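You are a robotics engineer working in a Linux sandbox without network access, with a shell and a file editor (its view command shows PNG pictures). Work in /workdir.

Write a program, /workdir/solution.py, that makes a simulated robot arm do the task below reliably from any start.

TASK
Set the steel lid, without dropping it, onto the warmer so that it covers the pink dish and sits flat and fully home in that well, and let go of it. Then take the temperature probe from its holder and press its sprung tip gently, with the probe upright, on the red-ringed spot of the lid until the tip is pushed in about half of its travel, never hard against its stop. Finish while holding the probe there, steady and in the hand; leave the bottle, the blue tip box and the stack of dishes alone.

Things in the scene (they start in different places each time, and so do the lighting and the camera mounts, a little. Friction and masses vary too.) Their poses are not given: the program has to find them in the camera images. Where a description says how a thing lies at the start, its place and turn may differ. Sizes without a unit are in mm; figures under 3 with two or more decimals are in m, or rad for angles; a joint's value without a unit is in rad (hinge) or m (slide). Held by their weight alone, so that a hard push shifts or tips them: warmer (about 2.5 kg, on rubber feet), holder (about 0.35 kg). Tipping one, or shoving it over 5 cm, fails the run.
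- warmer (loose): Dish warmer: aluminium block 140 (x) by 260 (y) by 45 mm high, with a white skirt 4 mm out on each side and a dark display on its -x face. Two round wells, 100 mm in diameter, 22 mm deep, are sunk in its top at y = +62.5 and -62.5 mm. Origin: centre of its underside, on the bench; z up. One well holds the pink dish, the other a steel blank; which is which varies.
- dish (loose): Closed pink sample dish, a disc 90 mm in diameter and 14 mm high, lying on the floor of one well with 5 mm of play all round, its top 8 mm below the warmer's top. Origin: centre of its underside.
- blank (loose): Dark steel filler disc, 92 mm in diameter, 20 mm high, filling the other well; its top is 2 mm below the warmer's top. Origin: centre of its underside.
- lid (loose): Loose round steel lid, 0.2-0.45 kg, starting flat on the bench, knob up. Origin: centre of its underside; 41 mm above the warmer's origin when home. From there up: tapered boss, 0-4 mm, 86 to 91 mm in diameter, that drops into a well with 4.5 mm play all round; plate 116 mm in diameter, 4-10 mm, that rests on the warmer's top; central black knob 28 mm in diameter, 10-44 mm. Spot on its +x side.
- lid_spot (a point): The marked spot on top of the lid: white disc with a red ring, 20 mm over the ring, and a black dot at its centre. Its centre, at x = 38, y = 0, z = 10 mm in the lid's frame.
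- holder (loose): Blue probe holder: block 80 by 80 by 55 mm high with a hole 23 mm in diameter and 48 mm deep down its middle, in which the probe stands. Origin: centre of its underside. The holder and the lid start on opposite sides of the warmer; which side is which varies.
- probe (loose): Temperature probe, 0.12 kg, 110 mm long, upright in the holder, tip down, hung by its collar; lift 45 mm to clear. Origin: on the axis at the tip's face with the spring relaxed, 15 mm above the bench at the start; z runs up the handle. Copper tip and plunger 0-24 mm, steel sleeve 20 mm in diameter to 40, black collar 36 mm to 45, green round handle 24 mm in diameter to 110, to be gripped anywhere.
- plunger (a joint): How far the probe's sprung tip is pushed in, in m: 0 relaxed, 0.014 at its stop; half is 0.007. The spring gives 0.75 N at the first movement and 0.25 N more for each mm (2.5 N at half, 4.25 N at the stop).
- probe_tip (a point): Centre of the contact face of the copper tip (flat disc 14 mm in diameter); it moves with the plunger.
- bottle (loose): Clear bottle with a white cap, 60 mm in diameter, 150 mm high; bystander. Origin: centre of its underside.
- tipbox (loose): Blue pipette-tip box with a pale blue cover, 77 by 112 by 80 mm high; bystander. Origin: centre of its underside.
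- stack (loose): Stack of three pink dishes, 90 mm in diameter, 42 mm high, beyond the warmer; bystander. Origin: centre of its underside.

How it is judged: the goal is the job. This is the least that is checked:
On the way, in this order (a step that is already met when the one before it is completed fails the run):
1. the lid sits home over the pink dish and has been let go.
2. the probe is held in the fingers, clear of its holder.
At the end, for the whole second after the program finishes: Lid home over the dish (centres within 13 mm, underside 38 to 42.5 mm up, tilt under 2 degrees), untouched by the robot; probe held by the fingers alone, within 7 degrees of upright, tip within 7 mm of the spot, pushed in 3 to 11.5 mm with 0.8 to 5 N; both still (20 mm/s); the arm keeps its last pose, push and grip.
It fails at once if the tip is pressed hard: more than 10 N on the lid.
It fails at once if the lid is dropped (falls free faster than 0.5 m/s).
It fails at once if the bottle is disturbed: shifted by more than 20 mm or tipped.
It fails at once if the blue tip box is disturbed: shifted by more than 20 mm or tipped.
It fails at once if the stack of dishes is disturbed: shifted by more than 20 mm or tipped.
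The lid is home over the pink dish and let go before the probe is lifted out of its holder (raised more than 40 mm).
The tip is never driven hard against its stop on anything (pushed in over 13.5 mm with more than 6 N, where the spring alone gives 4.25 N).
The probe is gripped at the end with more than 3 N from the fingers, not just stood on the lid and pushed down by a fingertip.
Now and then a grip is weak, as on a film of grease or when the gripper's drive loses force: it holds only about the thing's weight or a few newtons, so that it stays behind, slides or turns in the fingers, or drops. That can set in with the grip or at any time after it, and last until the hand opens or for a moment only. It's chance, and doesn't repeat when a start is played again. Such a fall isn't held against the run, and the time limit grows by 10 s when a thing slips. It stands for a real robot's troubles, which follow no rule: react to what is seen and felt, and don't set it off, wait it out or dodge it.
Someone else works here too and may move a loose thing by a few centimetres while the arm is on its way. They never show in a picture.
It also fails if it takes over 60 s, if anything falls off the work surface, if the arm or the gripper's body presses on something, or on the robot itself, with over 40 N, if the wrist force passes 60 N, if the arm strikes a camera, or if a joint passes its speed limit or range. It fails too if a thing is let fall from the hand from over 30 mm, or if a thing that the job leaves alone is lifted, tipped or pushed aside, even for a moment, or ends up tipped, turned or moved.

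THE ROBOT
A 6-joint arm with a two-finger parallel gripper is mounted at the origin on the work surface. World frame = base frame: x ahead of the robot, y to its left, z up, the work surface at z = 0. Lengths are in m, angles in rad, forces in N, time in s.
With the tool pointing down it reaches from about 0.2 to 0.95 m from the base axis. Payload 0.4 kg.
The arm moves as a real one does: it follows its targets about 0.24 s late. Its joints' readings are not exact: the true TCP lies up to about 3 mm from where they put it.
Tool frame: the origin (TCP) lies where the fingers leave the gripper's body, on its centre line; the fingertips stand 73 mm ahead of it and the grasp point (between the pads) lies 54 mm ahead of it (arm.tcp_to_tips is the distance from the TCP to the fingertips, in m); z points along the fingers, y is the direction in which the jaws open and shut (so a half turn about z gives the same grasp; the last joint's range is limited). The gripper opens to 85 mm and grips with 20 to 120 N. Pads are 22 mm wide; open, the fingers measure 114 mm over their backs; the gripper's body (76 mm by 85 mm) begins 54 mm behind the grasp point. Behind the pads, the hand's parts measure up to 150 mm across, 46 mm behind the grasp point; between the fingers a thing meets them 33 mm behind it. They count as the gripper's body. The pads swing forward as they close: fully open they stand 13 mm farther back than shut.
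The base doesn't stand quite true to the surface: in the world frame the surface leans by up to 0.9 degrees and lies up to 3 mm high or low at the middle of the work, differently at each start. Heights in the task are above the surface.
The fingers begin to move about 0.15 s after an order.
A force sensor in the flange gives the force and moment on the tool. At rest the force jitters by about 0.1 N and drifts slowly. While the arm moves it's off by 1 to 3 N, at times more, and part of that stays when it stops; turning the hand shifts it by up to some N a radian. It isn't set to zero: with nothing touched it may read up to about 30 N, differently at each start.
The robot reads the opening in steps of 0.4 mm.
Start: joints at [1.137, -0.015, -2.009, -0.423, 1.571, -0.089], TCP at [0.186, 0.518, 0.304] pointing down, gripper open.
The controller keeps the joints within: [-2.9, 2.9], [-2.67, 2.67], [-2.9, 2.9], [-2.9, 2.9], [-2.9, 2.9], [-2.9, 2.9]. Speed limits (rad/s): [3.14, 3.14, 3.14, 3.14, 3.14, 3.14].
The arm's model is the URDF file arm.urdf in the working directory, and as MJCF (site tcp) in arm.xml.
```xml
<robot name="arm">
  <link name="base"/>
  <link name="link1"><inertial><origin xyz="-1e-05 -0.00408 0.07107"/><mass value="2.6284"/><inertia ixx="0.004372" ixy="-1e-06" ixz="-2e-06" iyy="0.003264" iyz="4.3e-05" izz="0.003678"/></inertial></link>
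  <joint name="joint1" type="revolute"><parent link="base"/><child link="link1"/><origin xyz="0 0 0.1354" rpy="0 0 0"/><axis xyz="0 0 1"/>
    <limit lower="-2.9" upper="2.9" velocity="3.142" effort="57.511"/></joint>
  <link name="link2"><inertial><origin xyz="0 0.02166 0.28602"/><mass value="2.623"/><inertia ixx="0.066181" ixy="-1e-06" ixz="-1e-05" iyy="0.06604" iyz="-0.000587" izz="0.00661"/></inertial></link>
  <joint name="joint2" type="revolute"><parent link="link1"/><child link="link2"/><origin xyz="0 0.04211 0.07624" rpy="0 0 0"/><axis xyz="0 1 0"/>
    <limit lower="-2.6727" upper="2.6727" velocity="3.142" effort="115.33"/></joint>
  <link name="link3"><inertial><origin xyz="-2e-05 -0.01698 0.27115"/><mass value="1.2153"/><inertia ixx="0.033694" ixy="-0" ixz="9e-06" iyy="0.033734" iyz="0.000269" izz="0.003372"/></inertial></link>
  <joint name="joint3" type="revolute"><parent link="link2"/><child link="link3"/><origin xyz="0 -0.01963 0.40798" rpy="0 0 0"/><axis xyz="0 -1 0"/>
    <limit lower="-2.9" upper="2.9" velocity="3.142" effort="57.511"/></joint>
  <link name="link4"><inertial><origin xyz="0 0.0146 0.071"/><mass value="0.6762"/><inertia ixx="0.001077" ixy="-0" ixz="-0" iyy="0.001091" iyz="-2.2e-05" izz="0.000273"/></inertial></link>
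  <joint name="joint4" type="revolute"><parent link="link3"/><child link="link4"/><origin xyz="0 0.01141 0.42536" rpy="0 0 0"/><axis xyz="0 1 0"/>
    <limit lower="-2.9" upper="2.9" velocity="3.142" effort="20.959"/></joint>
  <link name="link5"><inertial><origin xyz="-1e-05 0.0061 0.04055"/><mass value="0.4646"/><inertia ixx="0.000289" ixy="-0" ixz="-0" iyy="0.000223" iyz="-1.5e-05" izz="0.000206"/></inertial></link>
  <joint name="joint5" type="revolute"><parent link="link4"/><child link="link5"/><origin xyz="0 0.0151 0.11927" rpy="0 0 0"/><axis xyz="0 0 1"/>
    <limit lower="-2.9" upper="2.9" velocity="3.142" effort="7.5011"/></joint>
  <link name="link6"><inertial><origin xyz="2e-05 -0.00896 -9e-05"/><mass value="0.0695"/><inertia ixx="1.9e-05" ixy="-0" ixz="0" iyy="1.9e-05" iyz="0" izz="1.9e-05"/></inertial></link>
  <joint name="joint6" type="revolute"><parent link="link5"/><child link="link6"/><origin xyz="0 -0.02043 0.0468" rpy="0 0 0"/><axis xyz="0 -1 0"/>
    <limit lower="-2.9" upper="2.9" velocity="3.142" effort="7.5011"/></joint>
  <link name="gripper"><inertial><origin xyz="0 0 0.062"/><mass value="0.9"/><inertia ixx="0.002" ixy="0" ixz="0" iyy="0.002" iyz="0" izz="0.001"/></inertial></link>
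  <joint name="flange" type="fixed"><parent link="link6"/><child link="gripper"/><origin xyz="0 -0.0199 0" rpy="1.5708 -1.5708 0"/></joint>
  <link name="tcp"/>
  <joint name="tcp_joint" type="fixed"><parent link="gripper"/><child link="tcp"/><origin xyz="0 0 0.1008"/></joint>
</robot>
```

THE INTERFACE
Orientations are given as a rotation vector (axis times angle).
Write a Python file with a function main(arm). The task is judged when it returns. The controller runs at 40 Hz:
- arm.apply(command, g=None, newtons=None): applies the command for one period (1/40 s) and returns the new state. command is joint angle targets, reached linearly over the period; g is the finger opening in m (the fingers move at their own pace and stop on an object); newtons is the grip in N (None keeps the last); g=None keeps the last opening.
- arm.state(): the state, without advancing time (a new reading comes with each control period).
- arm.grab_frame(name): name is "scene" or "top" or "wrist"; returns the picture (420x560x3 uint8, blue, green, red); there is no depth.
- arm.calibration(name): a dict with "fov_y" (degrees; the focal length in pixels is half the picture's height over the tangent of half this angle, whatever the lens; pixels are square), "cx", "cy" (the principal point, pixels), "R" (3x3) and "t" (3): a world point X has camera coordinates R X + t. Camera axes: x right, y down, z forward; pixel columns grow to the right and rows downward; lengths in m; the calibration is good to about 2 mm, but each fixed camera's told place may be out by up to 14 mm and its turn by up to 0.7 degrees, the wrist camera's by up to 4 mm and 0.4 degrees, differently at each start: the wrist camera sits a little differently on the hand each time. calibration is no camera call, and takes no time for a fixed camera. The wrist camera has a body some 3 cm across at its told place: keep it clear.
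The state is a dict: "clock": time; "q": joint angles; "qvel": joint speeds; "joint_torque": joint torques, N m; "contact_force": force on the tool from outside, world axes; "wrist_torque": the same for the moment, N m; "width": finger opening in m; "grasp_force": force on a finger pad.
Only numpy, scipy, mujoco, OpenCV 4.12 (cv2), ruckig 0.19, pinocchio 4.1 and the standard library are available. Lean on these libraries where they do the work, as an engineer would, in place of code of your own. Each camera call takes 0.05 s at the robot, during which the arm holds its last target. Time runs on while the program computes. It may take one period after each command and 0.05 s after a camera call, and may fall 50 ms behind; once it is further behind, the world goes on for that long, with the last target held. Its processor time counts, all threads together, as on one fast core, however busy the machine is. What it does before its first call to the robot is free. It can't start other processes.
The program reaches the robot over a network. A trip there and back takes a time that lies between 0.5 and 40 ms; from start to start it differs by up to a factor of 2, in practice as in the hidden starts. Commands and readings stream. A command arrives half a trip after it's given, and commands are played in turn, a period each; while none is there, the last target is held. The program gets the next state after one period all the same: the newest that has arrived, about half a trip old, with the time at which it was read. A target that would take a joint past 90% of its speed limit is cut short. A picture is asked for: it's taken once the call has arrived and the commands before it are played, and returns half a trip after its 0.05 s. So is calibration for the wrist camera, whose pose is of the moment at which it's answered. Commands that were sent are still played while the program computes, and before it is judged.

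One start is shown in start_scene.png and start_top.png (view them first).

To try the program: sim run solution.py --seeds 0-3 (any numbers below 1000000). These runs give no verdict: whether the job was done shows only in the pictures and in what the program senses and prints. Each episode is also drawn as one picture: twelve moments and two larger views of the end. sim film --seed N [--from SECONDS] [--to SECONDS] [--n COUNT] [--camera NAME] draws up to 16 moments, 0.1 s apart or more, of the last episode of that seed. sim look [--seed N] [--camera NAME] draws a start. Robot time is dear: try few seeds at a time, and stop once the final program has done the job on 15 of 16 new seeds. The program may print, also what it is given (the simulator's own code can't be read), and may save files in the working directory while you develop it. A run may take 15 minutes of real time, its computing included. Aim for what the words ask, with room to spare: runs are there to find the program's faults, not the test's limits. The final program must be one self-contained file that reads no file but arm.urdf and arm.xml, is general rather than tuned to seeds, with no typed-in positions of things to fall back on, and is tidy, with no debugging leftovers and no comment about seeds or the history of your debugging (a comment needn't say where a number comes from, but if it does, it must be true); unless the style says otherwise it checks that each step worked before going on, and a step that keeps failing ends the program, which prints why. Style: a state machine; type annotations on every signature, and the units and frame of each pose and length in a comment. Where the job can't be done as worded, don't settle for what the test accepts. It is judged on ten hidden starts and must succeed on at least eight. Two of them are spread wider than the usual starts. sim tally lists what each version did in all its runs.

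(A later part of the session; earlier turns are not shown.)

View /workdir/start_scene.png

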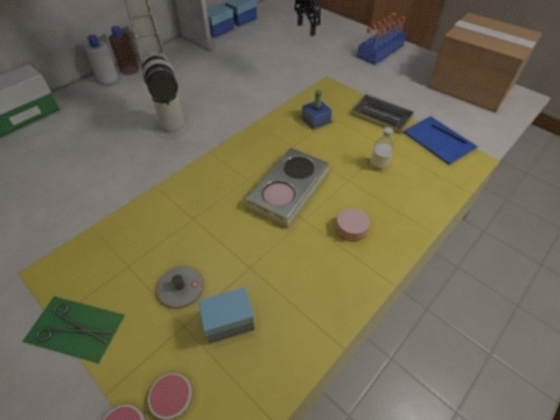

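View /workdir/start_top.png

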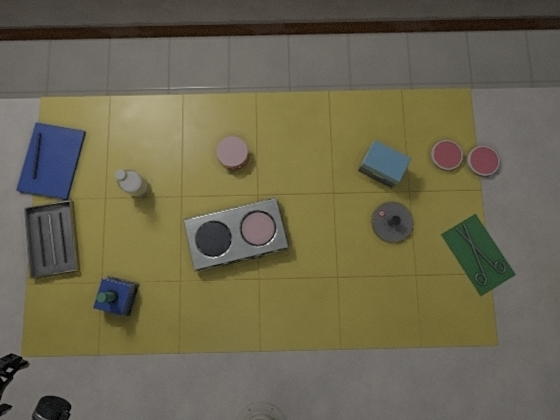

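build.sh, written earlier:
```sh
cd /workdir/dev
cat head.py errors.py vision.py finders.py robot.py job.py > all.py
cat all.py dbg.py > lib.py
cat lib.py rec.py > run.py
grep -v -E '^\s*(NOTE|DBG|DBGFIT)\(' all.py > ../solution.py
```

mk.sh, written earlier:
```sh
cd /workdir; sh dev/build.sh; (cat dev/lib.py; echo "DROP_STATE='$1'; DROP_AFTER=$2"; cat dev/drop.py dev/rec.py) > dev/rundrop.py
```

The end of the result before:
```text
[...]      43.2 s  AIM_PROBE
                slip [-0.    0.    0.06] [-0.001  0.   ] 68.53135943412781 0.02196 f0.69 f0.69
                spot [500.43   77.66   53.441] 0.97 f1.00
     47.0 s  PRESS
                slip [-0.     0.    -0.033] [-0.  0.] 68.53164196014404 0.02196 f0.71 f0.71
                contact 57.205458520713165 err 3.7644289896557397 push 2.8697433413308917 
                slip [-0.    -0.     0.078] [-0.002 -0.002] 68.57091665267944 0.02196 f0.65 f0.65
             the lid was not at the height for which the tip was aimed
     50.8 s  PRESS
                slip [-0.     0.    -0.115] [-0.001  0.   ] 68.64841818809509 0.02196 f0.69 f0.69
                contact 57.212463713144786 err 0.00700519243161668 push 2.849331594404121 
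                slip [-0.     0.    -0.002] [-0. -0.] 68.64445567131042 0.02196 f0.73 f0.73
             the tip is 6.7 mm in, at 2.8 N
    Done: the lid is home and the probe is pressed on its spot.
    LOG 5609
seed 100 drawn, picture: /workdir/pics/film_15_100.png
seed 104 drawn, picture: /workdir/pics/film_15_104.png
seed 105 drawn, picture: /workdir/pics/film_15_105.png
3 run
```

```bash
cd /workdir; cat > dev/fr.py <<'E'
from ld import *
ims=[]
for a in sys.argv[1:]:
    tag,idx=a.split(':'); L=Log(tag).L
    for i in map(int,idx.split(',')):
        im=L['F'][i][1].copy(); cv2.putText(im,f"{tag} {i} {L['F'][i][2]['clock']:.1f}",(5,20),0,.7,(0,0,255),2); ims.append(im)
sheet(ims,3,'dev/m0.png')
E
python dev/fr.py 2241:11,12,13 4935:13 5609:13,-1
```

View /workdir/dev/m0.png

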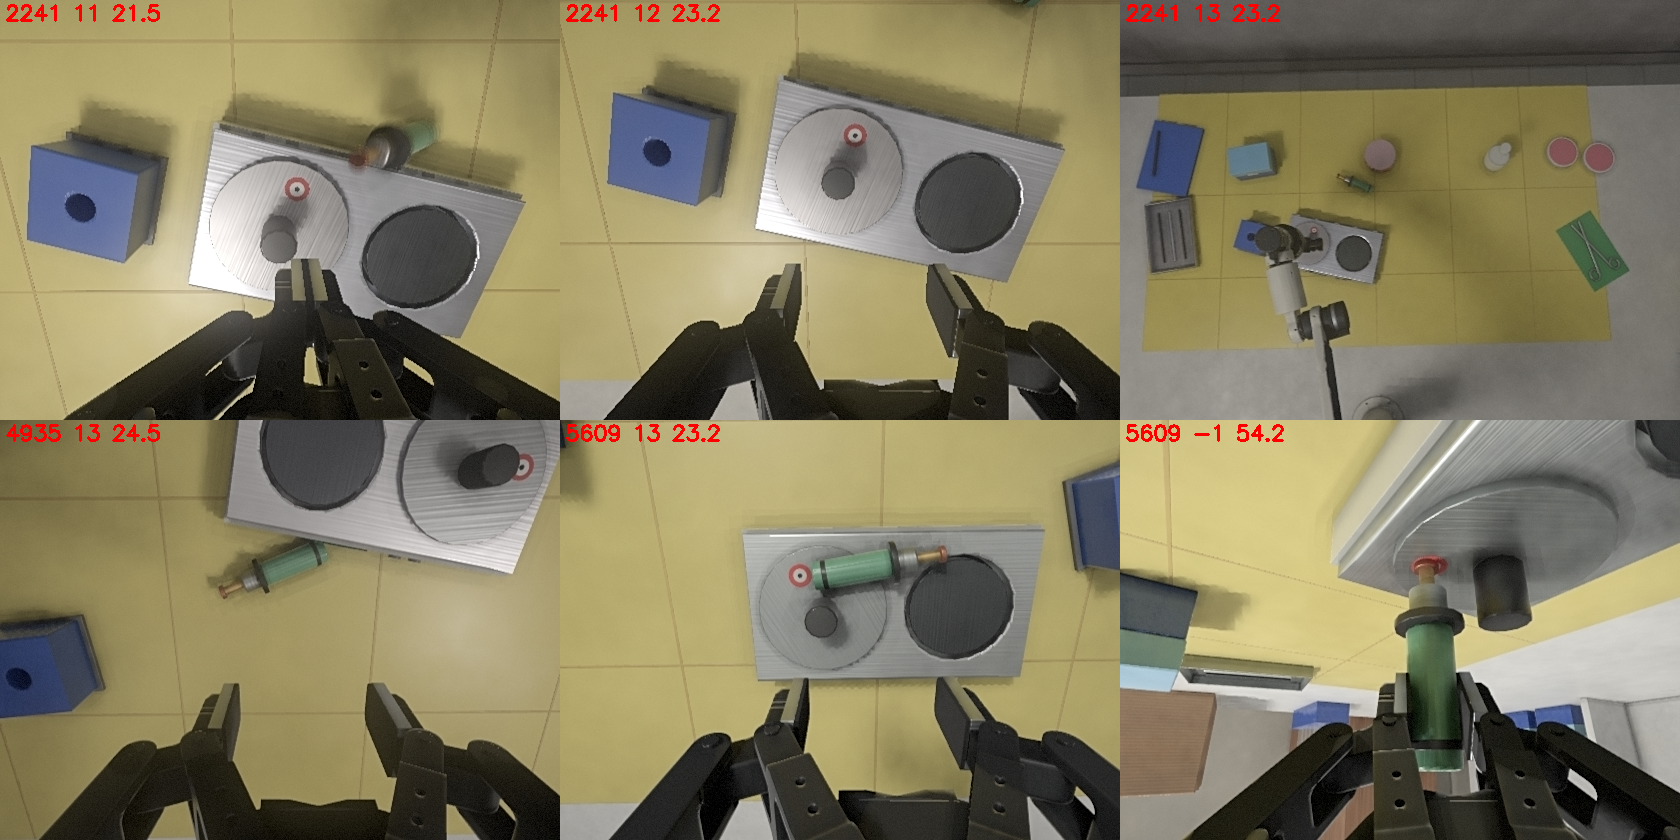

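```bash
cd /workdir; PYTHONPATH=dev python - <<'E'
from ld import *
L=Log('2241').L; c=L['C']['top']; v=View(L['F'][13][1],c,c['R'],c['t'])
print(v.bgr[178:190:2,230:250:3].astype(int).transpose(2,0,1)); print(Colours(v.features).green[176:192,228:250].round(1))
print(locate_fallen_probe(v,np.array([.5,.2,0]),0))
E
```

```text
Traceback (most recent call last):
  File "<stdin>", line 1, in <module>
  File "/workdir/dev/ld.py", line 2, in <module>
    from lib import *; from plot import fk; from sheet import sheet
    ^^^^^^^^^^^^^^^^^
  File "/workdir/dev/lib.py", line 17, in <module>
    import cv2
ModuleNotFoundError: No module named 'cv2'
```

```bash
cd /workdir; python - <<'E'
import sys; sys.path.insert(0,'dev')
from ld import *
L=Log('2241').L; c=L['C']['top']; v=View(L['F'][13][1],c,c['R'],c['t'])
print(v.bgr[184,230:250:2].astype(int).T); print(Colours(v.features).green[177:192,228:250].round(1))
print(locate_fallen_probe(v,np.array([.5,.2,0]),0),locate_fallen_probe(v,np.array([.5,.2,0]),0.05))
E
```

```text
[[35 53 57 60 60 56 54 49 44 41]
 [57 73 77 79 79 74 73 69 66 65]
 [55 67 66 66 65 61 60 58 58 61]]
[[0.  0.  0.  0.  0.  0.  0.  0.  0.  0.  0.  0.  0.  0.  0.  0.  0.  0.  0.  0.  0.  0. ]
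 [0.  0.  0.  0.  0.  0.  0.  0.  0.  0.  0.  0.  0.  0.  0.  0.  0.  0.  0.  0.  0.  0. ]
 [0.  0.  0.  0.  0.  0.  0.1 0.1 0.  0.  0.  0.  0.  0.  0.  0.  0.  0.  0.  0.  0.  0. ]
 [0.  0.  0.  0.  0.1 0.3 0.3 0.4 0.3 0.2 0.1 0.  0.  0.  0.  0.  0.  0.  0.  0.  0.  0. ]
 [0.  0.  0.  0.1 0.3 0.4 0.5 0.5 0.5 0.5 0.4 0.3 0.2 0.1 0.  0.  0.  0.  0.  0.  0.  0. ]
 [0.  0.  0.  0.1 0.3 0.4 0.5 0.6 0.6 0.6 0.6 0.5 0.4 0.3 0.2 0.1 0.  0.  0.  0.  0.  0. ]
 [0.  0.  0.  0.1 0.2 0.4 0.5 0.6 0.6 0.6 0.6 0.6 0.6 0.5 0.5 0.4 0.3 0.1 0.  0.  0.  0. ]
 [0.  0.  0.  0.  0.1 0.3 0.4 0.5 0.6 0.6 0.6 0.6 0.7 0.7 0.6 0.6 0.5 0.4 0.3 0.1 0.  0. ]
 [0.  0.  0.  0.  0.  0.1 0.3 0.4 0.4 0.5 0.5 0.6 0.6 0.7 0.7 0.7 0.6 0.6 0.5 0.3 0.2 0. ]
 [0.  0.  0.  0.  0.  0.  0.  0.1 0.2 0.3 0.4 0.4 0.5 0.6 0.6 0.7 0.7 0.6 0.6 0.4 0.3 0.3]
 [0.  0.  0.  0.  0.  0.  0.  0.  0.  0.  0.1 0.2 0.3 0.4 0.5 0.6 0.6 0.6 0.6 0.5 0.4 0.4]
 [0.  0.  0.  0.  0.  0.  0.  0.  0.  0.  0.  0.  0.1 0.2 0.3 0.4 0.5 0.5 0.5 0.5 0.5 0.5]
 [0.  0.  0.  0.  0.  0.  0.  0.  0.  0.  0.  0.  0.  0.  0.1 0.2 0.3 0.4 0.4 0.4 0.4 0.4]
 [0.  0.  0.  0.  0.  0.  0.  0.  0.  0.  0.  0.  0.  0.  0.  0.  0.1 0.1 0.2 0.2 0.3 0.3]
 [0.  0.  0.  0.  0.  0.  0.  0.  0.  0.  0.  0.  0.  0.  0.  0.  0.  0.  0.  0.  0.1 0.1]]
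None None
```

```bash
cd /workdir; python - <<'E'
import sys; sys.path.insert(0,'dev')
from sub import *
sub('dev/finders.py',("(seen.green > 0.5)","(seen.green > 0.3)"),("count, labels, stats, _ =","count, labels, stats, centres ="),
("    rows, columns = np.nonzero(labels == max(blobs, key=lambda label: areas[label]))\n",
"    nearest = min(blobs, key=lambda label: np.linalg.norm(centres[label] - len(labels) / 2))\n    rows, columns = np.nonzero(labels == nearest)\n"),
("5e-4 < areas","4e-4 < areas"))
sub('dev/job.py',
('''    def lying_grasp(self, probe: Pose, yaw: float, lean: float) -> Pose:
        """Tool pose on the lying probe's handle, the fingers leaning `lean` rad toward `yaw`."""
''','''    def lying_grasp(self, probe: Pose, yaw: float, lean: float, along: float = HANDLE_GRIP) -> Pose:
        """Tool pose `along` m up the lying probe, the fingers leaning `lean` rad toward `yaw`."""
'''),("return Pose(probe.point(HANDLE_GRIP * UP) - GRASP_DEPTH * rot[:, 2], rot)","return Pose(probe.point(along * UP) - GRASP_DEPTH * rot[:, 2], rot)"),
("robot.tick(0.046)","robot.tick(NARROW_OPENING)"),
("PRESS_DEPTH = ","NARROW_OPENING = 0.040          # m between the pads when they go round a probe that lies\nPRESS_DEPTH = "),
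('''    def reach_round(''','''    def finger_room(self, grasp: Pose) -> float:
        """Room (m) between the fingertips at `grasp` and what stands above the probe's floor."""
        layout = self.layout
        corners = grasp.point([(x, side * (NARROW_OPENING / 2 + y), 0.0) for x in (-0.011, 0.011)
                               for y in (0.0, 0.013) for side in (-1, 1)])
        posts = np.vstack([self.posts(False), np.r_[self.lid.p, KNOB_RADIUS]])
        posts[2, 3] *= np.sqrt(2)       # the holder's corners
        room = (np.linalg.norm(corners[:, None, :2] - posts[:, :2], axis=-1) - posts[:, 3]).min()
        if self.probe.p[2] < self.bench() + WARMER_TOP:
            room = min(room, off_warmer(*corners.T[:2], layout.well, layout.blank).min() - 0.004)
        return float(room)

    def reach_round('''),
('''        self.yaw = toward if abs(toward) < np.pi / 2 else toward - np.copysign(np.pi, toward)
        self.reach_round(self.lying_grasp(self.probe, self.yaw, 0.0), 0.004)
''','''        reversed_in_hand = abs(toward) > np.pi / 2
        square = toward - np.copysign(np.pi, toward) if reversed_in_hand else toward

        def hindrance(along: float, skew: float) -> float:
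            room = self.finger_room(self.lying_grasp(self.probe, square + skew, 0.0, along))
            return max(0.01 - room, 0.0) + 0.05 * abs(along - 0.07) + 0.005 * abs(skew)

        along, skew = min(product((0.027, 0.06, 0.07, 0.085, 0.1), (0.0, -0.3, 0.3)),
                          key=lambda choice: hindrance(*choice))
        self.yaw = square + skew
        NOTE('grip at',along,skew,hindrance(along,skew))
        self.reach_round(self.lying_grasp(self.probe, self.yaw, 0.0, along), 0.004)
'''),
('''        if not robot.grips(2 * HANDLE_RADIUS):
            raise Retry("no firm grip on the fallen probe", State.FIND_FALLEN_PROBE)
        reversed_in_hand = self.yaw != toward
''','''        if not robot.grips(2 * HANDLE_RADIUS - 0.002):
            raise Retry("no firm grip on the fallen probe", State.FIND_FALLEN_PROBE)
'''),
("release = self.lying_grasp(place, self.yaw, 0.0)","release = self.lying_grasp(place, self.yaw, 0.0, along)"),
("self.spot + 0.009 * UP","hover"),
('''        robot = self.robot
        robot.move(self.tip_at(hover''','''        robot = self.robot
        hover = self.spot + (0.013 if self.slanted else 0.009) * UP
        robot.move(self.tip_at(hover'''))
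E
sh dev/mk.sh aim_probe 1.1;  sim run dev/rundrop.py --seeds 100,104 > dev/out.txt; cut -c1-170 dev/out.txt | awk '/^seed|peaks/{p=1} /SURVEY/{p=0} /FORCED/{p=1} p';  sh dev/mk.sh carry_lid 0.75;  sim run dev/rundrop.py --seeds 106,107,108 > dev/out.txt; cut -c1-170 dev/out.txt | grep -v Layout
```

```text
seed 100: ran (59.45 s, 0.11 s of it while the program computed)
  peaks (forces smoothed over 0.04 s; joint_speed as a share of its limit): {'wrist_N': 21.9, 'joint_speed': 0.55}
  printed:
    FORCED DROP 20.6333
             the probe has fallen
     21.5 s  FIND_FALLEN_PROBE
                fallen [638.036  14.006  64.525] [-0.429 -0.899 -0.092] 
                fallen [649.338  38.599  13.525] [-0.396 -0.914 -0.092] 
                fallen [648.669  37.726  13.525] [-0.399 -0.912 -0.092] 
     25.5 s  SHIFT_FALLEN_PROBE
                grip at 0.07 0.0 0.0 
                floor [0.121 0.054 3.32 ] 
     36.7 s  FIND_FALLEN_PROBE
                fallen [ 411.357 -198.276   13.525] [-0.473 -0.876 -0.092] 
     39.6 s  RAISE_FALLEN_PROBE
                floor [ 0.084 -0.209  7.804] 
                hold [ 59.142   0.686 116.983] [-0.769 -0.002] [-0.546 -1.013 -1.685] f0.58 f0.54
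     46.2 s  AIM_PROBE
                slip [-0.    -0.     0.294] [-0.001 -0.   ] 68.64851474761963 0.0216 f0.62 f0.62
                spot [517.8   162.367  49.525] 0.9 f1.00
     50.5 s  PRESS
                slip [0.    0.    0.151] [-0. -0.] 68.64814281463623 0.0216 f0.54 f0.54
                contact 55.44947960136011 err 5.924510380500382 push 2.815748999227968 
                slip [ 0.     0.    -0.048] [-0.001  0.   ] 68.72827649116516 0.0216 f0.54 f0.54
             the lid was not at the height for which the tip was aimed
     54.4 s  PRESS
                slip [0.    0.    0.046] [-0.001 -0.001] 68.83081197738647 0.0216 f0.69 f0.69
                contact 55.46144668480721 err 0.01196708344709807 push 2.2167640343185404 
                slip [ 0.   0.  -0.1] [-0.001  0.   ] 68.85432600975037 0.0216 f0.54 f0.54
             the tip is 6.7 mm in, at 2.2 N
    Done: the lid is home and the probe is pressed on its spot.
    LOG 2241
seed 104: ran (58.78 s, 0.12 s of it while the program computed)
  peaks (forces smoothed over 0.04 s; joint_speed as a share of its limit): {'wrist_N': 17.53, 'joint_speed': 0.62}
  printed:
    FORCED DROP 20.8917
             the probe has fallen
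     22.0 s  FIND_FALLEN_PROBE
                fallen [574.156  94.932  18.604] [ 0.373 -0.923 -0.092] 
                fallen [574.386  94.641  18.604] [ 0.372 -0.924 -0.092] 
     24.4 s  SHIFT_FALLEN_PROBE
                grip at 0.027 0.0 0.0021500000000000004 
                floor [ 0.069  0.054 -3.919] 
     37.0 s  FIND_FALLEN_PROBE
                fallen [455.049  67.616  18.604] [ 0.171 -0.981 -0.092] 
     40.1 s  RAISE_FALLEN_PROBE
                floor [ 0.064 -0.135  2.737] 
                hold [ 59.079  -1.031 111.665] [-0.769 -0.001] [ 0.839 -4.824  1.815] f0.00 f0.69
     47.6 s  AIM_PROBE
                slip [-0.    -0.     0.084] [-0.001 -0.   ] 69.04416918754578 0.0216 f0.58 f0.58
                spot [656.999 -88.743  54.604] 0.87 f1.00
     53.6 s  PRESS
                slip [-0.    -0.     0.049] [0. 0.] 69.05169010162354 0.0216 f0.58 f0.58
                contact 55.509107472746564 err 0.9047693884936467 push 2.214469366197064 
                slip [-0.    -0.     0.049] [-0.  0.] 69.23061847686768 0.0216 f0.54 f0.54
             the tip is 6.8 mm in, at 2.2 N
    Done: the lid is home and the probe is pressed on its spot.
    LOG 4935
seed 100 drawn, picture: /workdir/pics/film_17_100.png
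seed 104 drawn, picture: /workdir/pics/film_17_104.png
2 run
seed 106: ran (49.29 s, 0.23 s of it while the program computed)
  peaks (forces smoothed over 0.04 s; joint_speed as a share of its limit): {'wrist_N': 7.02, 'joint_speed': 0.28}
  printed:
      0.0 s  SURVEY
      0.0 s  FIND_LID
                lid [570.131 358.41    0.619] [ 0.001 -0.008] 0.17 f1.00 f0.25
      1.9 s  GRASP_LID
                lid [569.989 357.178   2.497] [ 0.006 -0.004] 0.15 f0.89 f0.11
                held lid None 0.0 0.0 
             the lid is not in the hand as it should be
      6.5 s  FIND_LID
                lid [567.694 353.744   0.194] [ 0.001 -0.008] 0.19 f1.00 f0.30
      8.0 s  GRASP_LID
                lid [567.869 352.905   2.648] [ 0.006 -0.006] 0.16 f0.91 f0.14
                held lid [-0.028 -0.989 -0.471] 69.05171155929565 0.02628 f0.83
     12.0 s  CARRY_LID
    FORCED DROP 12.8167
                held lid None 0.0 0.0 
             the lid is not in the hand as it should be
     14.6 s  FIND_LID
                lid [591.692 117.592   6.205] [ 0.017 -0.143] 0.17 f0.14 f0.11 f0.64 f0.64 f0.64
     16.1 s  GRASP_LID
                lid [594.165 119.467   3.658] [ 0.136 -0.082] 0.13 f0.14 f0.09 f0.48 f0.48 f0.42
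                held lid None 68.32137823104858 0.025920000000000002 f0.28 f0.25 f0.16 f0.17
             the lid is not in the hand as it should be
     23.3 s  FIND_LID
                lid [588.587 119.498  -1.547] [-0.002 -0.009] 0.22 f1.00 f0.48
     25.0 s  GRASP_LID
                lid [588.473 118.54    0.556] [ 0.004 -0.007] 0.23 f0.91 f0.12
                held lid [-0.181 -0.897 -0.331] 69.05291318893433 0.02628 f0.73
     29.0 s  CARRY_LID
                held lid [-0.159 -0.324 -0.356] 69.1528594493866 0.02628 f0.72
                well [ 662. -212.   45.] [ 665. -203.   45.] [ 666.711 -202.706   47.163] 0.44 f0.61
                blank [668.675 -78.392  49.536] 0.1243301086414593 0.35 f0.71
     31.3 s  SEAT_LID
                blank [669.669 -78.63   49.848] 0.4 f0.78
                touch [ 1.053 -0.247 -3.12 ] 70.07707357406616 
     34.9 s  CHECK_LID
                blank [669.028 -77.225  49.895] 0.55 f0.86
                lid [ 668.486 -201.573   37.486] [-0.004 -0.007] 0.3 f0.25 f0.89
                off [ 1.775  1.133 -9.677] 0.04004248726630574 
                spot [ 675.889 -163.746   50.042] 0.03854484849468334 0.041510998358990796 0.59 f1.00
     36.5 s  FIND_PROBE
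                probe [ 573.415 -432.155   12.243] [-0.585 -0.155 -1.8  ] [ 0.    -0.001] 0.7 f0.71 f0.69
     38.4 s  GRASP_PROBE
                probe [ 572.559 -432.867   10.726] [-0.856 -0.712 -1.517] [ 0.    -0.002] 0.71 f0.85
                hold [ -2.438   1.011 144.026] [0.001 0.004] [-2.221 -1.798 -1.566] f0.88
                slip [ 1.231  0.217 -0.226] [-0.011 -0.01 ] 68.462655544281 0.022680000000000002 f0.92
     42.0 s  AIM_PROBE
                slip [-0.778  0.714  0.227] [-0.003 -0.016] 68.57674956321716 0.022680000000000002 f0.58 f0.58
                blank [669.325 -76.982  49.24 ] 0.49 f0.86
                spot [ 675.62  -164.328   50.042] 0.54 f1.00
     44.3 s  PRESS
                slip [ 0.418 -0.639 -0.081] [-0.008 -0.009] 68.57702493667603 0.022680000000000002 f0.77 f0.77
                blank [669.505 -77.397  49.182] 0.51 f0.89
                contact 48.63026925933793 err -1.4122231704452384 push 2.749671410811753 
                slip [0.556 0.003 0.012] [-0.015 -0.01 ] 68.58232855796814 0.022680000000000002 f0.79 f0.79
             the tip is 6.5 mm in, at 2.7 N
    Done: the lid is home and the probe is pressed on its spot.
    LOG 5751
seed 107: ran (12.89 s, 0.11 s of it while the program computed)
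  peaks (forces smoothed over 0.04 s; joint_speed as a share of its limit): {'wrist_N': 6.77, 'joint_speed': 0.36}
  printed:
      0.0 s  SURVEY
      0.0 s  FIND_LID
                lid [462.291 216.485  -5.465] [ 0.007 -0.   ] 0.68 f1.00 f0.52
      1.9 s  GRASP_LID
                lid [468.354 216.361   2.248] [ 0.001 -0.002] 0.75 f0.42 f0.09 f0.34 f0.41 f0.38
             the lid has moved
      3.1 s  GRASP_LID
                lid [461.091 214.904   8.921] [0.229 0.031] 0.77 f0.31 f0.14 f0.47 f0.47 f0.41
             the lid has moved
      3.9 s  GRASP_LID
                lid [470.432 216.008   0.39 ] [ 0.142 -0.009] 0.61 f0.14 f0.05 f0.36 f0.39 f0.47
             the lid has moved
      4.8 s  GRASP_LID
                lid [470.86  215.31    0.579] [ 0.146 -0.02 ] 0.91 f0.14 f0.09 f0.41 f0.41 f0.33
                held lid None 68.26265573501587 0.02484 f0.41 f0.16 f0.12 f0.11
             the lid is not in the hand as it should be
    Stopped: GRASP_LID failed 4 times: the lid is not in the hand as it should be
    LOG 2393
seed 108: ran (36.86 s, 0.16 s of it while the program computed)
  peaks (forces smoothed over 0.04 s; joint_speed as a share of its limit): {'wrist_N': 8.26, 'joint_speed': 0.35}; upsets: ['lid was moved 27 mm at 1.0 s']
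  printed:
      0.0 s  SURVEY
      0.0 s  FIND_LID
                lid [386.985 301.226  -4.136] [-0.003 -0.005] 0.28 f1.00 f0.19
      1.9 s  GRASP_LID
                lid [387.247 300.77   -2.128] [ 0.005 -0.001] 0.43 f0.92 f0.09
                held lid [ 0.904 -0.072  0.659] 68.93341541290283 0.02628 f0.81
      6.0 s  CARRY_LID
    FORCED DROP 6.7333
                held lid None 0.0 0.0 
             the lid is not in the hand as it should be
      8.4 s  FIND_LID
                lid [444.504 107.29    3.973] [ 0.135 -0.043] 0.29 f0.20 f0.19 f0.39 f0.44 f0.44
      9.9 s  GRASP_LID
             cannot see the lid
     11.2 s  FIND_LID
                lid [438.926 108.211  -4.165] [-0.004 -0.003] 0.37 f0.23 f0.17 f0.34 f0.25 f0.31 0.37 f1.00 f0.25
     13.4 s  GRASP_LID
                lid [438.733 107.361  -2.913] [ 0.003 -0.001] 0.45 f0.91 f0.12
                held lid [ 0.717 -0.016  0.788] 68.95820617675781 0.02628 f0.80
     17.6 s  CARRY_LID
                held lid [-0.087 -0.021  0.12 ] 69.03526067733765 0.02628 f0.70
                well [586.  56.  45.] [578.5  63.5  45. ] [580.036  64.128  47.232] 0.42 f0.54
                blank [570.712 -60.694  44.913] 0.1251693892375761 0.4 f0.61
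     18.9 s  SEAT_LID
                blank [570.046 -61.526  43.786] 0.35 f0.61
                touch [ 1.293  0.188 -1.561] 70.13939879448117 
     22.4 s  CHECK_LID
                blank [570.593 -60.3    44.511] 0.67 f0.96
                lid [581.789  65.262  43.96 ] [ 0.001 -0.   ] 0.46 f0.19 f0.83
                off [ 1.753  1.134 -3.272] 0.041670673876874134 
                spot [573.17  102.482  51.671] 0.03820434247756679 0.04243605869513275 0.79 f1.00
     24.0 s  FIND_PROBE
                probe [ 368.087 -221.471   14.664] [ 0.087 -1.471 -1.006] [ 0.    -0.001] 0.78 f0.79 f0.83
     25.7 s  GRASP_PROBE
                probe [ 366.531 -221.855   12.112] [-1.557 -0.384 -2.552] [ 0.    -0.001] 0.76 f0.92
                hold [ -1.234   0.13  143.453] [0.001 0.002] [-0.861 -0.611 -1.068] f0.92
                slip [ 1.469 -0.044 -0.193] [-0.014 -0.002] 68.56460809707642 0.022680000000000002 f0.94
     29.4 s  AIM_PROBE
                slip [-3.126 -0.249  0.448] [0.02  0.002] 68.57223272323608 0.022680000000000002 f0.96
                blank [570.476 -60.499  44.164] 0.68 f0.93
                spot [573.147 102.134  51.671] 0.85 f1.00
     31.9 s  PRESS
                slip [ 0.201 -0.044 -0.157] [0.017 0.002] 68.57167840003967 0.022680000000000002 f0.96
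                blank [570.037 -61.302  43.38 ] 0.43 f0.64
                contact 52.629882224270034 err 0.9591996088803983 push 3.0187676707941975 
                slip [ 0.074 -0.043  0.096] [0.016 0.004] 68.59860062599182 0.022680000000000002 f0.98
             the tip is 6.9 mm in, at 3.0 N
    Done: the lid is home and the probe is pressed on its spot.
    LOG 4143
seed 106 drawn, picture: /workdir/pics/film_20_106.png
seed 107 drawn, picture: /workdir/pics/film_20_107.png
seed 108 drawn, picture: /workdir/pics/film_20_108.png
3 run
```

```bash
cd /workdir; python dev/fr.py 2393:1,2,6 5751:2,8,9 4143:5,6,7
```

View /workdir/dev/m0.png

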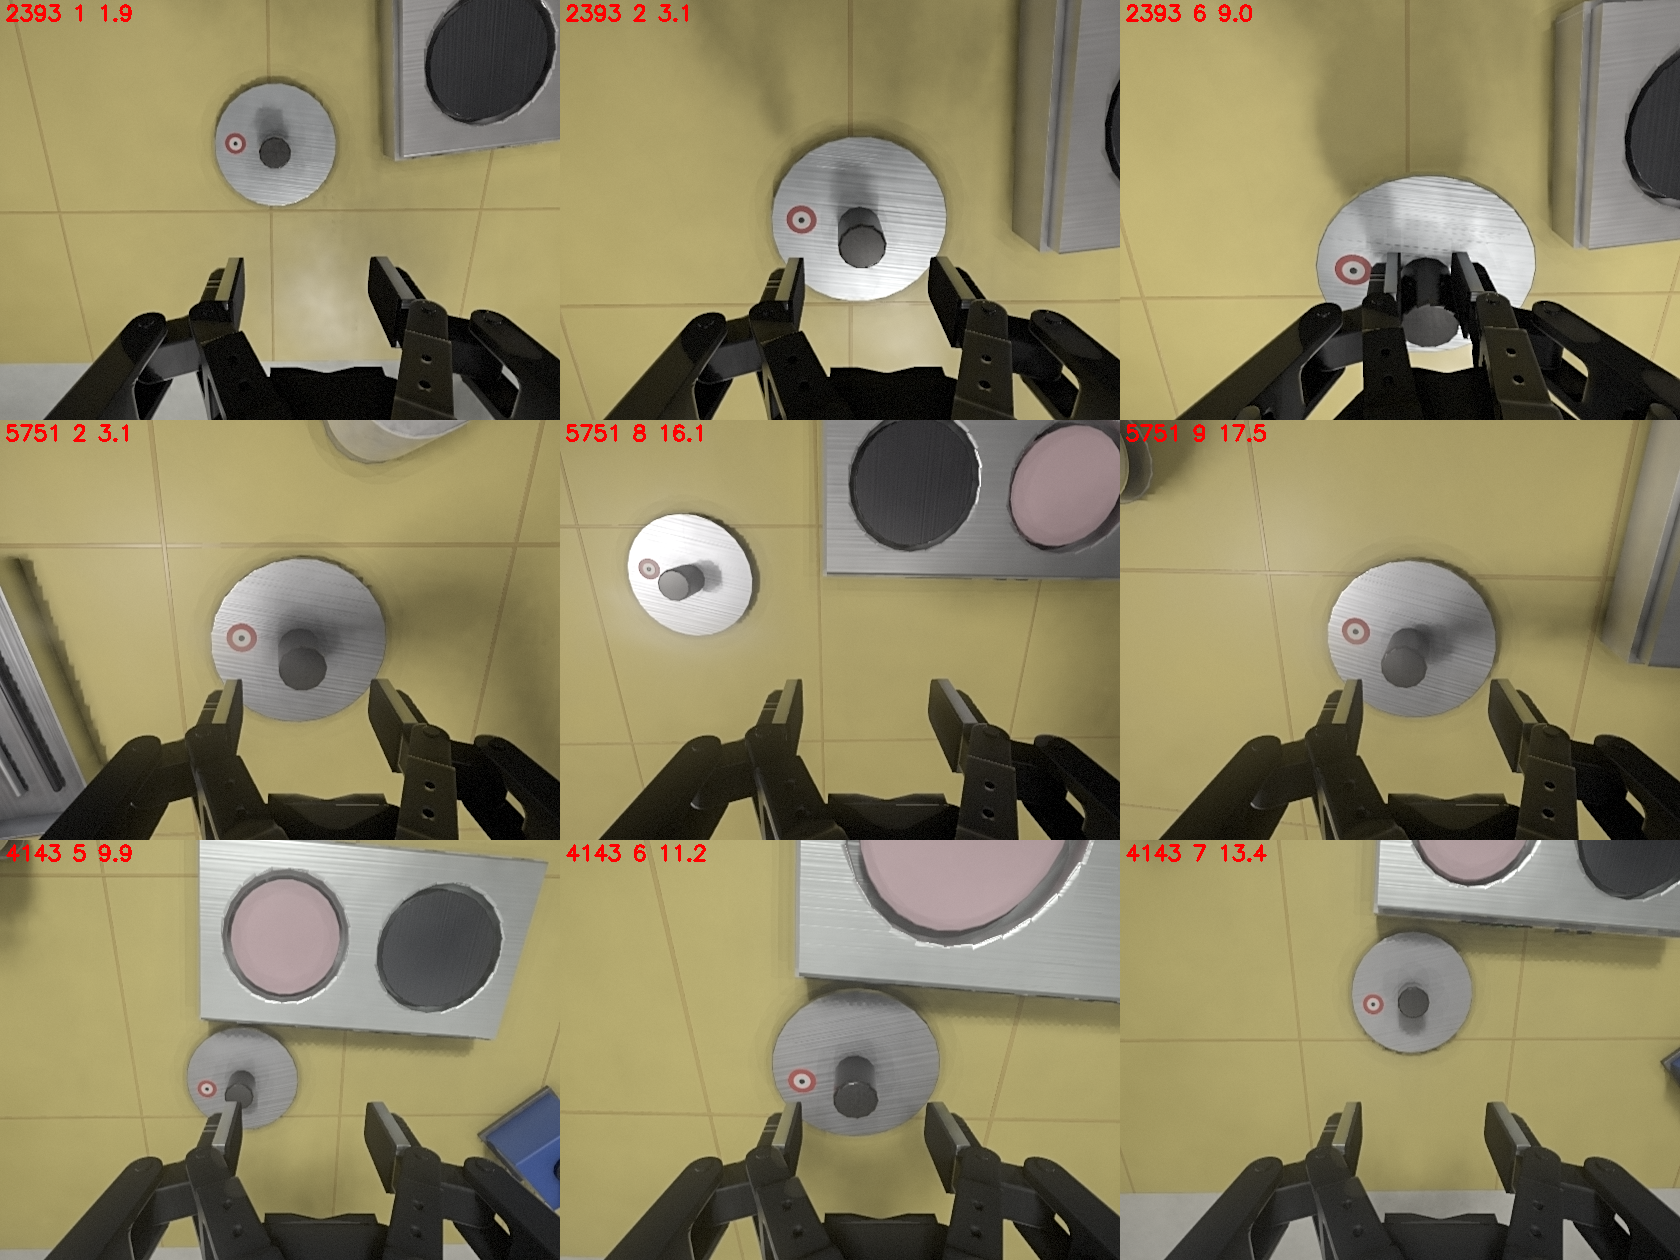

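```bash
cd /workdir; python - <<'E'
import sys; sys.path.insert(0,'dev')
from sub import *
cut('dev/finders.py','def locate_lid','def locate_held_lid','''def locate_lid(view: View, near: Array, within: float) -> Pose | None:
    """World pose of the lid, level or leaning, sought `within` m of its origin's place `near`.

    Rough places come from its grey plate (good on the bench) and from its dark knob (good on the
    warmer); the outline that fits best from one of them wins.
    """
    plan = Plan(view, near, (within + 0.075, within + 0.075), 0.002)
    allowed = plan.distance(near) < within
    plate = seek_plate(plan, allowed)
    seen = plan.at(near[2] + KNOB_TOP)
    darker = plan.mean(seen.light, 0.017, 0.026) - plan.mean(seen.light, 0.0, 0.012)
    marked = ramp(plan.mean(ramp(seen.red, 0.15, 0.35), 0.015, 0.056), 0.0, 0.004)
    score = darker * plan.mean(seen.grey, 0.0, 0.036) ** 2 * (0.3 + 0.7 * marked)
    knob = plan.best(score * allowed, 0.05, near[2] + KNOB_TOP)

    def resting(height: float, lean: Array, up_knob: float) -> Array:
        """The lid with its origin at `height` and the knob's point `up_knob` (m) where it is seen."""
        rise = turn(lean) @ (up_knob * UP)
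        ray = knob - view.eye
        return np.r_[view.eye + ray * (height + rise[2] - view.eye[2]) / ray[2] - rise, lean[:2]]

    def outline(values: Array) -> Array:
        return lid_outline(values, view.eye, np.pi)

    def best_fit(starts: list[Array], lean_spread: float) -> tuple[Array, float]:
        spread = np.array([0.01, 0.01, 0.006, lean_spread, lean_spread])
        best = starts[0], 0.0
        for start in starts:
            best = max(best, fit_outline(view, outline, start, spread, None, 7.0), key=lambda fit: fit[1])
            if best[1] > 0.8:
                break
        return best

    level = [np.r_[place, 0.0, 0.0] for place in (plate, near) if place is not None]
    if knob is not None:
        level += [resting(height, 0 * UP, up_knob) for up_knob in (0.042, 0.030)
                  for height in (LID_HOME, 0.0)]
    values, support = best_fit(level, 0.01)
    if support < 0.7 and knob is not None:
        leaning = [resting(LID_RADIUS * np.sin(lean), lean * heading(yaw), up_knob)
                   for lean in np.arange(0.25, 0.95, 0.13) for yaw in np.arange(0, 6.2, np.pi / 10)
                   for up_knob in (0.042, 0.030)]
        other, other_support = best_fit(likeliest(view, outline, leaning, greyness, 4), 0.1)
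        if other_support > max(support + 0.1, 0.6):
            values, support = other, other_support
    return Pose(values[:3], turn(np.r_[values[3:], 0.0])) if support > 0.45 else None


''')
sub('dev/finders.py',('''    clear = off_warmer(plan.x, plan.y, well, blank) > 0.03
    grey = plan.at(LID_TOP).grey
    score = plan.mean(grey, 0.030, 0.054) - plan.mean(grey, 0.062, 0.074)
    lid = needed(plan.best(score * clear, 0.4, 0.0), "the lid")
''','''    lid = needed(seek_plate(plan, off_warmer(plan.x, plan.y, well, blank) > 0.03), "the lid")
'''),('''def seek_holder''','''def seek_plate(plan: Plan, allowed: Array) -> Array | None:
    """Rough origin of the lid on the bench, a grey disc, among the `allowed` cells."""
    grey = plan.at(LID_TOP).grey
    score = plan.mean(grey, 0.030, 0.056) - plan.mean(grey, 0.060, 0.074)
    return plan.best(score * allowed, 0.4, 0.0)


def seek_holder'''))
sub('dev/job.py',
('''        self.see_lid(self.robot.look()[0], 0.13)
        return State.GRASP_LID
''','''        self.see_lid(self.robot.look()[0], 0.15)
        if gap(level.p, self.lid.p) > 0.07:
            raise Retry("the lid is too far to one side to be measured well")
        return State.GRASP_LID
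'''),
('''            if not robot.move(self.lid_at(point, self.yaw), 0.4, 1.0, robot.empty):
                break
''','''            if not robot.move(self.lid_at(point, self.yaw), 0.4, 1.0, robot.empty):
                self.set_lid_down()
                raise Retry("the lid has fallen", State.FIND_LID)
'''),
('''            if not robot.move(self.tip_at(point, self.yaw), 0.4, 1.2, robot.empty):
                break
''','''            robot.move(self.tip_at(point, self.yaw), 0.4, 1.2, robot.empty)
            self.check_probe_held()
'''),
('''        expected = tool @ self.probe_in_hand
        if self.robot.empty():
            self.probe = expected
            raise Retry("the probe has fallen", State.FIND_FALLEN_PROBE)
''','''        self.check_probe_held()
        expected = tool @ self.probe_in_hand
'''),
('''    def probe_slip(''','''    def check_probe_held(self) -> None:
        if self.robot.empty():
            self.probe = self.robot.pose @ self.probe_in_hand
            raise Retry("the probe has fallen", State.FIND_FALLEN_PROBE)

    def probe_slip('''),
("layout.lid = np.r_[origin[:2], WARMER_TOP / 2]","layout.lid = np.r_[origin[:2], 0.0]"))
E
sh dev/build.sh; cat > dev/t7.py <<'E'
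from ld import *
import glob,os
rng=np.random.default_rng(0)
def test(G,i,near,w,n=6):
    v,t=G.V(i); R=[]; t0=time.time()
    for k in range(n):
        p=locate_lid(v,np.array(near)+np.r_[rng.uniform(-.025,.025,2),0],w); R.append(np.r_[p.p*1e3,p.rot[:2,2]*1e2] if p else np.full(5,np.nan))
    R=np.array(R); s=max(f[1] for f in FITS); SC.clear(); print(tag,i,R.mean(0).round(1),np.ptp(R,axis=0).round(1),round(s,2),'%.0fms'%((time.time()-t0)/n*1e3))
for f in sorted(glob.glob('dev/logs/*.pkl')):
    tag=os.path.basename(f)[:-4]; G=Log(tag)
    for i in (1,2):
        t=G.V(i)[1]; test(G,i,np.r_[t.p[:2]+(i==1)*.035*t.rot[:2,0],0],.15 if i==1 else .06)
    for i,(n,im,s) in enumerate(G.L['F'][:20]):
        t=G.V(i)[1]
        if i>4 and abs(t.p[2]-.25)<.003 and G.L['F'][i-1][2]['width']<.03 and s['width']>.05 and abs(G.V(i-1)[1].p[2]-.15)<.015: test(G,i,np.r_[t.p[:2]+.025*t.rot[:2,0],.041],.08)
for tag,i,near in (('5751',8,(.59,.06,0)),('5751',9,(.59,.12,0)),('4143',5,(.48,.09,0)),('4143',6,(.44,.11,0))): test(Log(tag),i,near,.15)
E
python dev/t7.py
```

```text
1617 1 [ 524.4 -275.9   -9.6    0.7   -0.1] [0.2 0.1 0.5 0.1 0.1] 0.94 20ms
1617 2 [ 524.1 -275.8   -9.8    0.9   -0. ] [0.1 0.1 0.2 0.1 0.2] 0.95 12ms
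1617 6 [487.7  88.   33.4   0.3  -0.3] [0.2 0.1 0.3 0.1 0.1] 0.8 23ms
2232 1 [459.7 190.8  -6.4   0.3   0. ] [0.  0.  0.2 0.1 0.1] 1.0 21ms
2232 2 [460.  190.   -6.1   0.4   0.2] [0.1 0.1 0.2 0.1 0.1] 0.98 13ms
2232 6 [670.5 -31.9  38.2  -0.5  -0.1] [0.1 0.1 0.1 0.1 0.1] 0.95 18ms
2241 1 [ 617.  -272.9   -2.4    0.8   -0.3] [0.  0.1 0.4 0.1 0.1] 0.98 21ms
2241 2 [ 615.7 -273.6   -2.1    1.4    0.2] [0.1 0.  0.2 0.1 0.1] 0.94 11ms
2241 6 [482.8 182.3  40.1   0.8   0.2] [0.1 0.4 1.9 0.3 0.4] 0.83 21ms
2393 1 [462.3 216.4  -5.6   0.8  -0.1] [0.1 0.1 0.5 0.1 0.2] 1.0 19ms
2393 2 [461.9 215.3  -5.2   1.    0.1] [0.1 0.1 0.2 0.1 0.1] 0.95 11ms
4143 1 [387.  301.1  -4.4  -0.3  -0.4] [0.1 0.1 0.2 0.1 0.1] 1.0 21ms
4143 2 [387.2 300.7  -2.4   0.5  -0. ] [0.1 0.1 0.1 0.1 0.2] 0.94 12ms
4143 5 [nan nan nan nan nan] [nan nan nan nan nan] 0.83 39ms
4143 12 [581.5  65.2  43.8   0.2  -0. ] [0.1 0.1 0.1 0.1 0.1] 0.86 23ms
4450 1 [ 450.2 -239.3   -5.6    0.3    0.3] [0.1 0.1 0.4 0.1 0.1] 0.95 21ms
4450 2 [ 449.3 -240.2   -6.1    0.7    0.2] [0.1 0.1 0.2 0.1 0.2] 0.95 11ms
4450 6 [556.4  58.6  37.8   0.9   0. ] [0.1 0.2 0.5 0.1 0.1] 0.88 15ms
4935 1 [ 401.6 -348.3   -4.5    0.3    0.1] [0.  0.  0.2 0.2 0.1] 1.0 19ms
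4935 2 [ 399.9 -348.4   -3.7    0.8   -0.4] [0.  0.  0.  0.1 0.1] 0.97 11ms
4935 6 [652.6 -49.5  45.4   0.4  -0.4] [0.2 0.2 0.5 0.2 0.1] 0.84 21ms
5609 1 [478.2 237.1   1.    0.4   0.3] [0.1 0.1 0.3 0.1 0.1] 0.95 20ms
5609 2 [477.8 236.5   2.3   1.1   0.1] [0.1 0.1 0.3 0.2 0.2] 0.92 11ms
5609 6 [470.9  56.1  42.7   0.3  -0.6] [0.3 0.5 1.6 0.1 0.3] 0.77 38ms
5751 1 [570.3 358.5   0.7   0.1  -0.9] [0.1 0.  0.3 0.1 0.1] 1.0 22ms
5751 2 [570.  357.2   2.3   0.6  -0.5] [0.1 0.  0.1 0.3 0.1] 0.92 12ms
5751 8 [nan nan nan nan nan] [nan nan nan nan nan] 0.27 62ms
5751 11 [588.4 119.5  -1.5  -0.2  -0.9] [0.  0.1 0.3 0.1 0.1] 1.0 14ms
5751 16 [ 668.4 -201.6   37.6   -0.5   -0.6] [0.  0.  0.2 0.1 0.1] 0.91 19ms
s7 1 [ 532.8 -210.7   -1.3   -0.1   -0.3] [0.1 0.1 0.5 0.1 0.1] 0.91 22ms
s7 2 [ 532.5 -211.1   -1.3    0.8   -0.4] [0.1 0.1 0.1 0.1 0.1] 0.88 12ms
s7 6 [561.2 194.8  46.8   0.   -0.2] [0.5 0.3 2.1 1.2 0.3] 0.72 56ms
5751 8 [589.6 123.6   0.9  -0.3  -1.1] [0.  0.2 0.3 0.1 0.1] 0.97 21ms
5751 9 [589.1 121.6   0.6   0.5  -0.9] [0.1 0.  0.1 0.2 0.2] 0.94 24ms
4143 5 [438.2 108.9  -2.2   0.2  -0.5] [0.2 0.2 0.8 0.1 0.3] 0.83 30ms
4143 6 [437.5 107.8  -2.9   0.3  -0.2] [0.1 0.1 0.2 0.1 0.2] 0.84 29ms
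```

```bash
cd /workdir; python - <<'E'
import sys; sys.path.insert(0,'dev')
from sub import *
sub('dev/finders.py',("ramp(plan.at(near[2]).red, 0.1, 0.4)","ramp(plan.at(near[2]).red, 0.05, 0.25)"))
sub('dev/job.py',
("        self.slanted = False    # whether the probe is held at SLANT\n","        self.slanted = False    # whether the probe is held at SLANT\n        self.setbacks = 0       # states in a row that have failed\n"),
("                state = getattr(self, state.name.lower())()\n","                state = getattr(self, state.name.lower())()\n                self.setbacks = 0\n"),
("                failures[state] += 1\n","                failures[state] += 1\n                self.setbacks += 1\n"),
('''    def down_at(self, point: Array, height: float, back: float = 0.0) -> Pose:
        """Tool pose at world z `height`, `back` m behind `point` as the camera faces (all m)."""
        return pointing_down(np.r_[point[:2], height] - back * heading(self.yaw), self.yaw)

    def travel(self, goal: Pose) -> None:
        """Take the hand to `goal`, first drawing it back and up if it is low."""
''','''    def look_down(self, point: Array, back: float) -> View:
        """A picture of a world point from the travel height, the TCP `back` m behind it.

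        After a setback the place is varied, to get out of glare.
        """
'''),
('''        robot.move(goal)

''','''        aside = 0.03 * (0, 1, -1)[self.setbacks % 3] * heading(self.yaw + np.pi / 2)
        place = np.r_[point[:2], TRAVEL_HEIGHT] - back * heading(self.yaw) + aside
        robot.move(pointing_down(place, self.yaw))
        return robot.look()[0]

'''),
('''        self.travel(self.down_at(level.p, TRAVEL_HEIGHT, 0.035))
        self.see_lid(self.robot.look()[0], 0.15)''','''        self.see_lid(self.look_down(level.p, 0.035), 0.15)'''),
('''        self.travel(self.down_at(layout.well, TRAVEL_HEIGHT, 0.025))
        view, _ = self.robot.look()
''','''        view = self.look_down(layout.well, 0.025)
'''),
('''        self.travel(self.down_at(self.probe.p, TRAVEL_HEIGHT, 0.01))
        self.see_probe(self.robot.look()[0])''','''        self.see_probe(self.look_down(self.probe.p, 0.01))'''),
('''            self.travel(self.down_at(middle, TRAVEL_HEIGHT + 0.02, 0.04))
            view, _ = robot.look()
''','''            view = self.look_down(middle, 0.035)
'''))
E
sh dev/build.sh; cat > dev/brief.sh <<'E'
grep -E '^seed .*ran|^seed .*(fail|error|stopp)|peaks|Stopped|Done|Error|Trace|^ {13}[a-z]|contact|off |LOG|FALLEN|REGRIP|FORCED' $1 | sed 's/(forces smoothed.*limit)//' | cut -c1-170
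E
sim run dev/run.py --seeds 107,200-206 > dev/out1.txt; sh dev/brief.sh dev/out1.txt
```

```text
seed 107: ran (31.86 s, 0.1 s of it while the program computed)
  peaks : {'wrist_N': 7.95, 'joint_speed': 0.36}
             the lid is not in the hand as it should be
                off [ 2.123  2.003 -9.458] 0.03747862747611791 
                contact 45.73874280598436 err -1.7398735771243443 push 3.2589289483857224 
             the tip is 6.6 mm in, at 3.3 N
    Done: the lid is home and the probe is pressed on its spot.
    LOG 2393
seed 200: ran (27.88 s, 0.06 s of it while the program computed)
  peaks : {'wrist_N': 6.16, 'joint_speed': 0.54}
                off [ 1.974  1.669 -5.093] 0.041260012641404636 
                contact 51.04596736827807 err -0.2140524978592323 push 2.2356496729175426 
             the tip is 7.5 mm in, at 2.2 N
    Done: the lid is home and the probe is pressed on its spot.
    LOG 5075
seed 201: ran (32.51 s, 0.06 s of it while the program computed)
  peaks : {'wrist_N': 7.24, 'joint_speed': 0.31}
             the lid is not in the hand as it should be
                off [ 1.372 -0.141 -8.413] 0.03593541869821289 
                contact 45.24649148339273 err -0.6889159935776004 push 2.139740519109373 
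             the tip is 8.2 mm in, at 2.1 N
    Done: the lid is home and the probe is pressed on its spot.
    LOG 3959
seed 202: ran (31.48 s, 0.17 s of it while the program computed)
  peaks : {'wrist_N': 8.66, 'joint_speed': 0.56}
                off [ 2.821 -0.341 -4.943] 0.03661378436365635 
                contact 43.35679675701407 err -6.589190806475561 push 2.681972587972351 
             the lid was not at the height for which the tip was aimed
                contact 43.31013394717301 err -0.046662809841058195 push 3.3210240160977786 
             the tip is 6.6 mm in, at 3.3 N
    Done: the lid is home and the probe is pressed on its spot.
    LOG 6291
seed 203: ran (25.71 s, 0.12 s of it while the program computed)
  peaks : {'wrist_N': 11.58, 'joint_speed': 0.31}; upsets: ['lid was moved 23 mm at 1.7 s']
                off [ 2.757  0.093 -8.425] 0.03577902839648965 
                contact 48.296691278464294 err 2.517672584204926 push 2.156773329255068 
             the tip is 7.0 mm in, at 2.2 N
    Done: the lid is home and the probe is pressed on its spot.
    LOG 8606
seed 204: ran (25.17 s, 0.06 s of it while the program computed)
  peaks : {'wrist_N': 7.12, 'joint_speed': 0.34}
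                off [ 0.22   1.01  -5.868] 0.04115072004137035 
                contact 49.380129264179814 err -1.7706313311187938 push 2.2071940818596314 
             the tip is 6.6 mm in, at 2.2 N
    Done: the lid is home and the probe is pressed on its spot.
    LOG 0525
seed 205: ran (33.09 s, 0.06 s of it while the program computed)
  peaks : {'wrist_N': 18.1, 'joint_speed': 0.47}; upsets: ['lid was moved 21 mm at 2.2 s']
                off [ 1.117  0.291 -4.571] 0.042858790097940164 
             no firm grip on the probe
                contact 50.190624481570524 err -2.6681590050875172 push 2.2291530320467627 
             the tip is 6.5 mm in, at 2.2 N
    Done: the lid is home and the probe is pressed on its spot.
    LOG 1896
seed 206: ran (27.21 s, 0.06 s of it while the program computed)
  peaks : {'wrist_N': 3.68, 'joint_speed': 0.54}; upsets: ['lid was moved 22 mm at 2.5 s']
                off [  0.663   1.099 -11.975] 0.03599040061464834 
                contact 44.96394065505138 err -1.0264431414407915 push 2.2669091714548917 
             the tip is 6.5 mm in, at 2.3 N
    Done: the lid is home and the probe is pressed on its spot.
    LOG 6138
```

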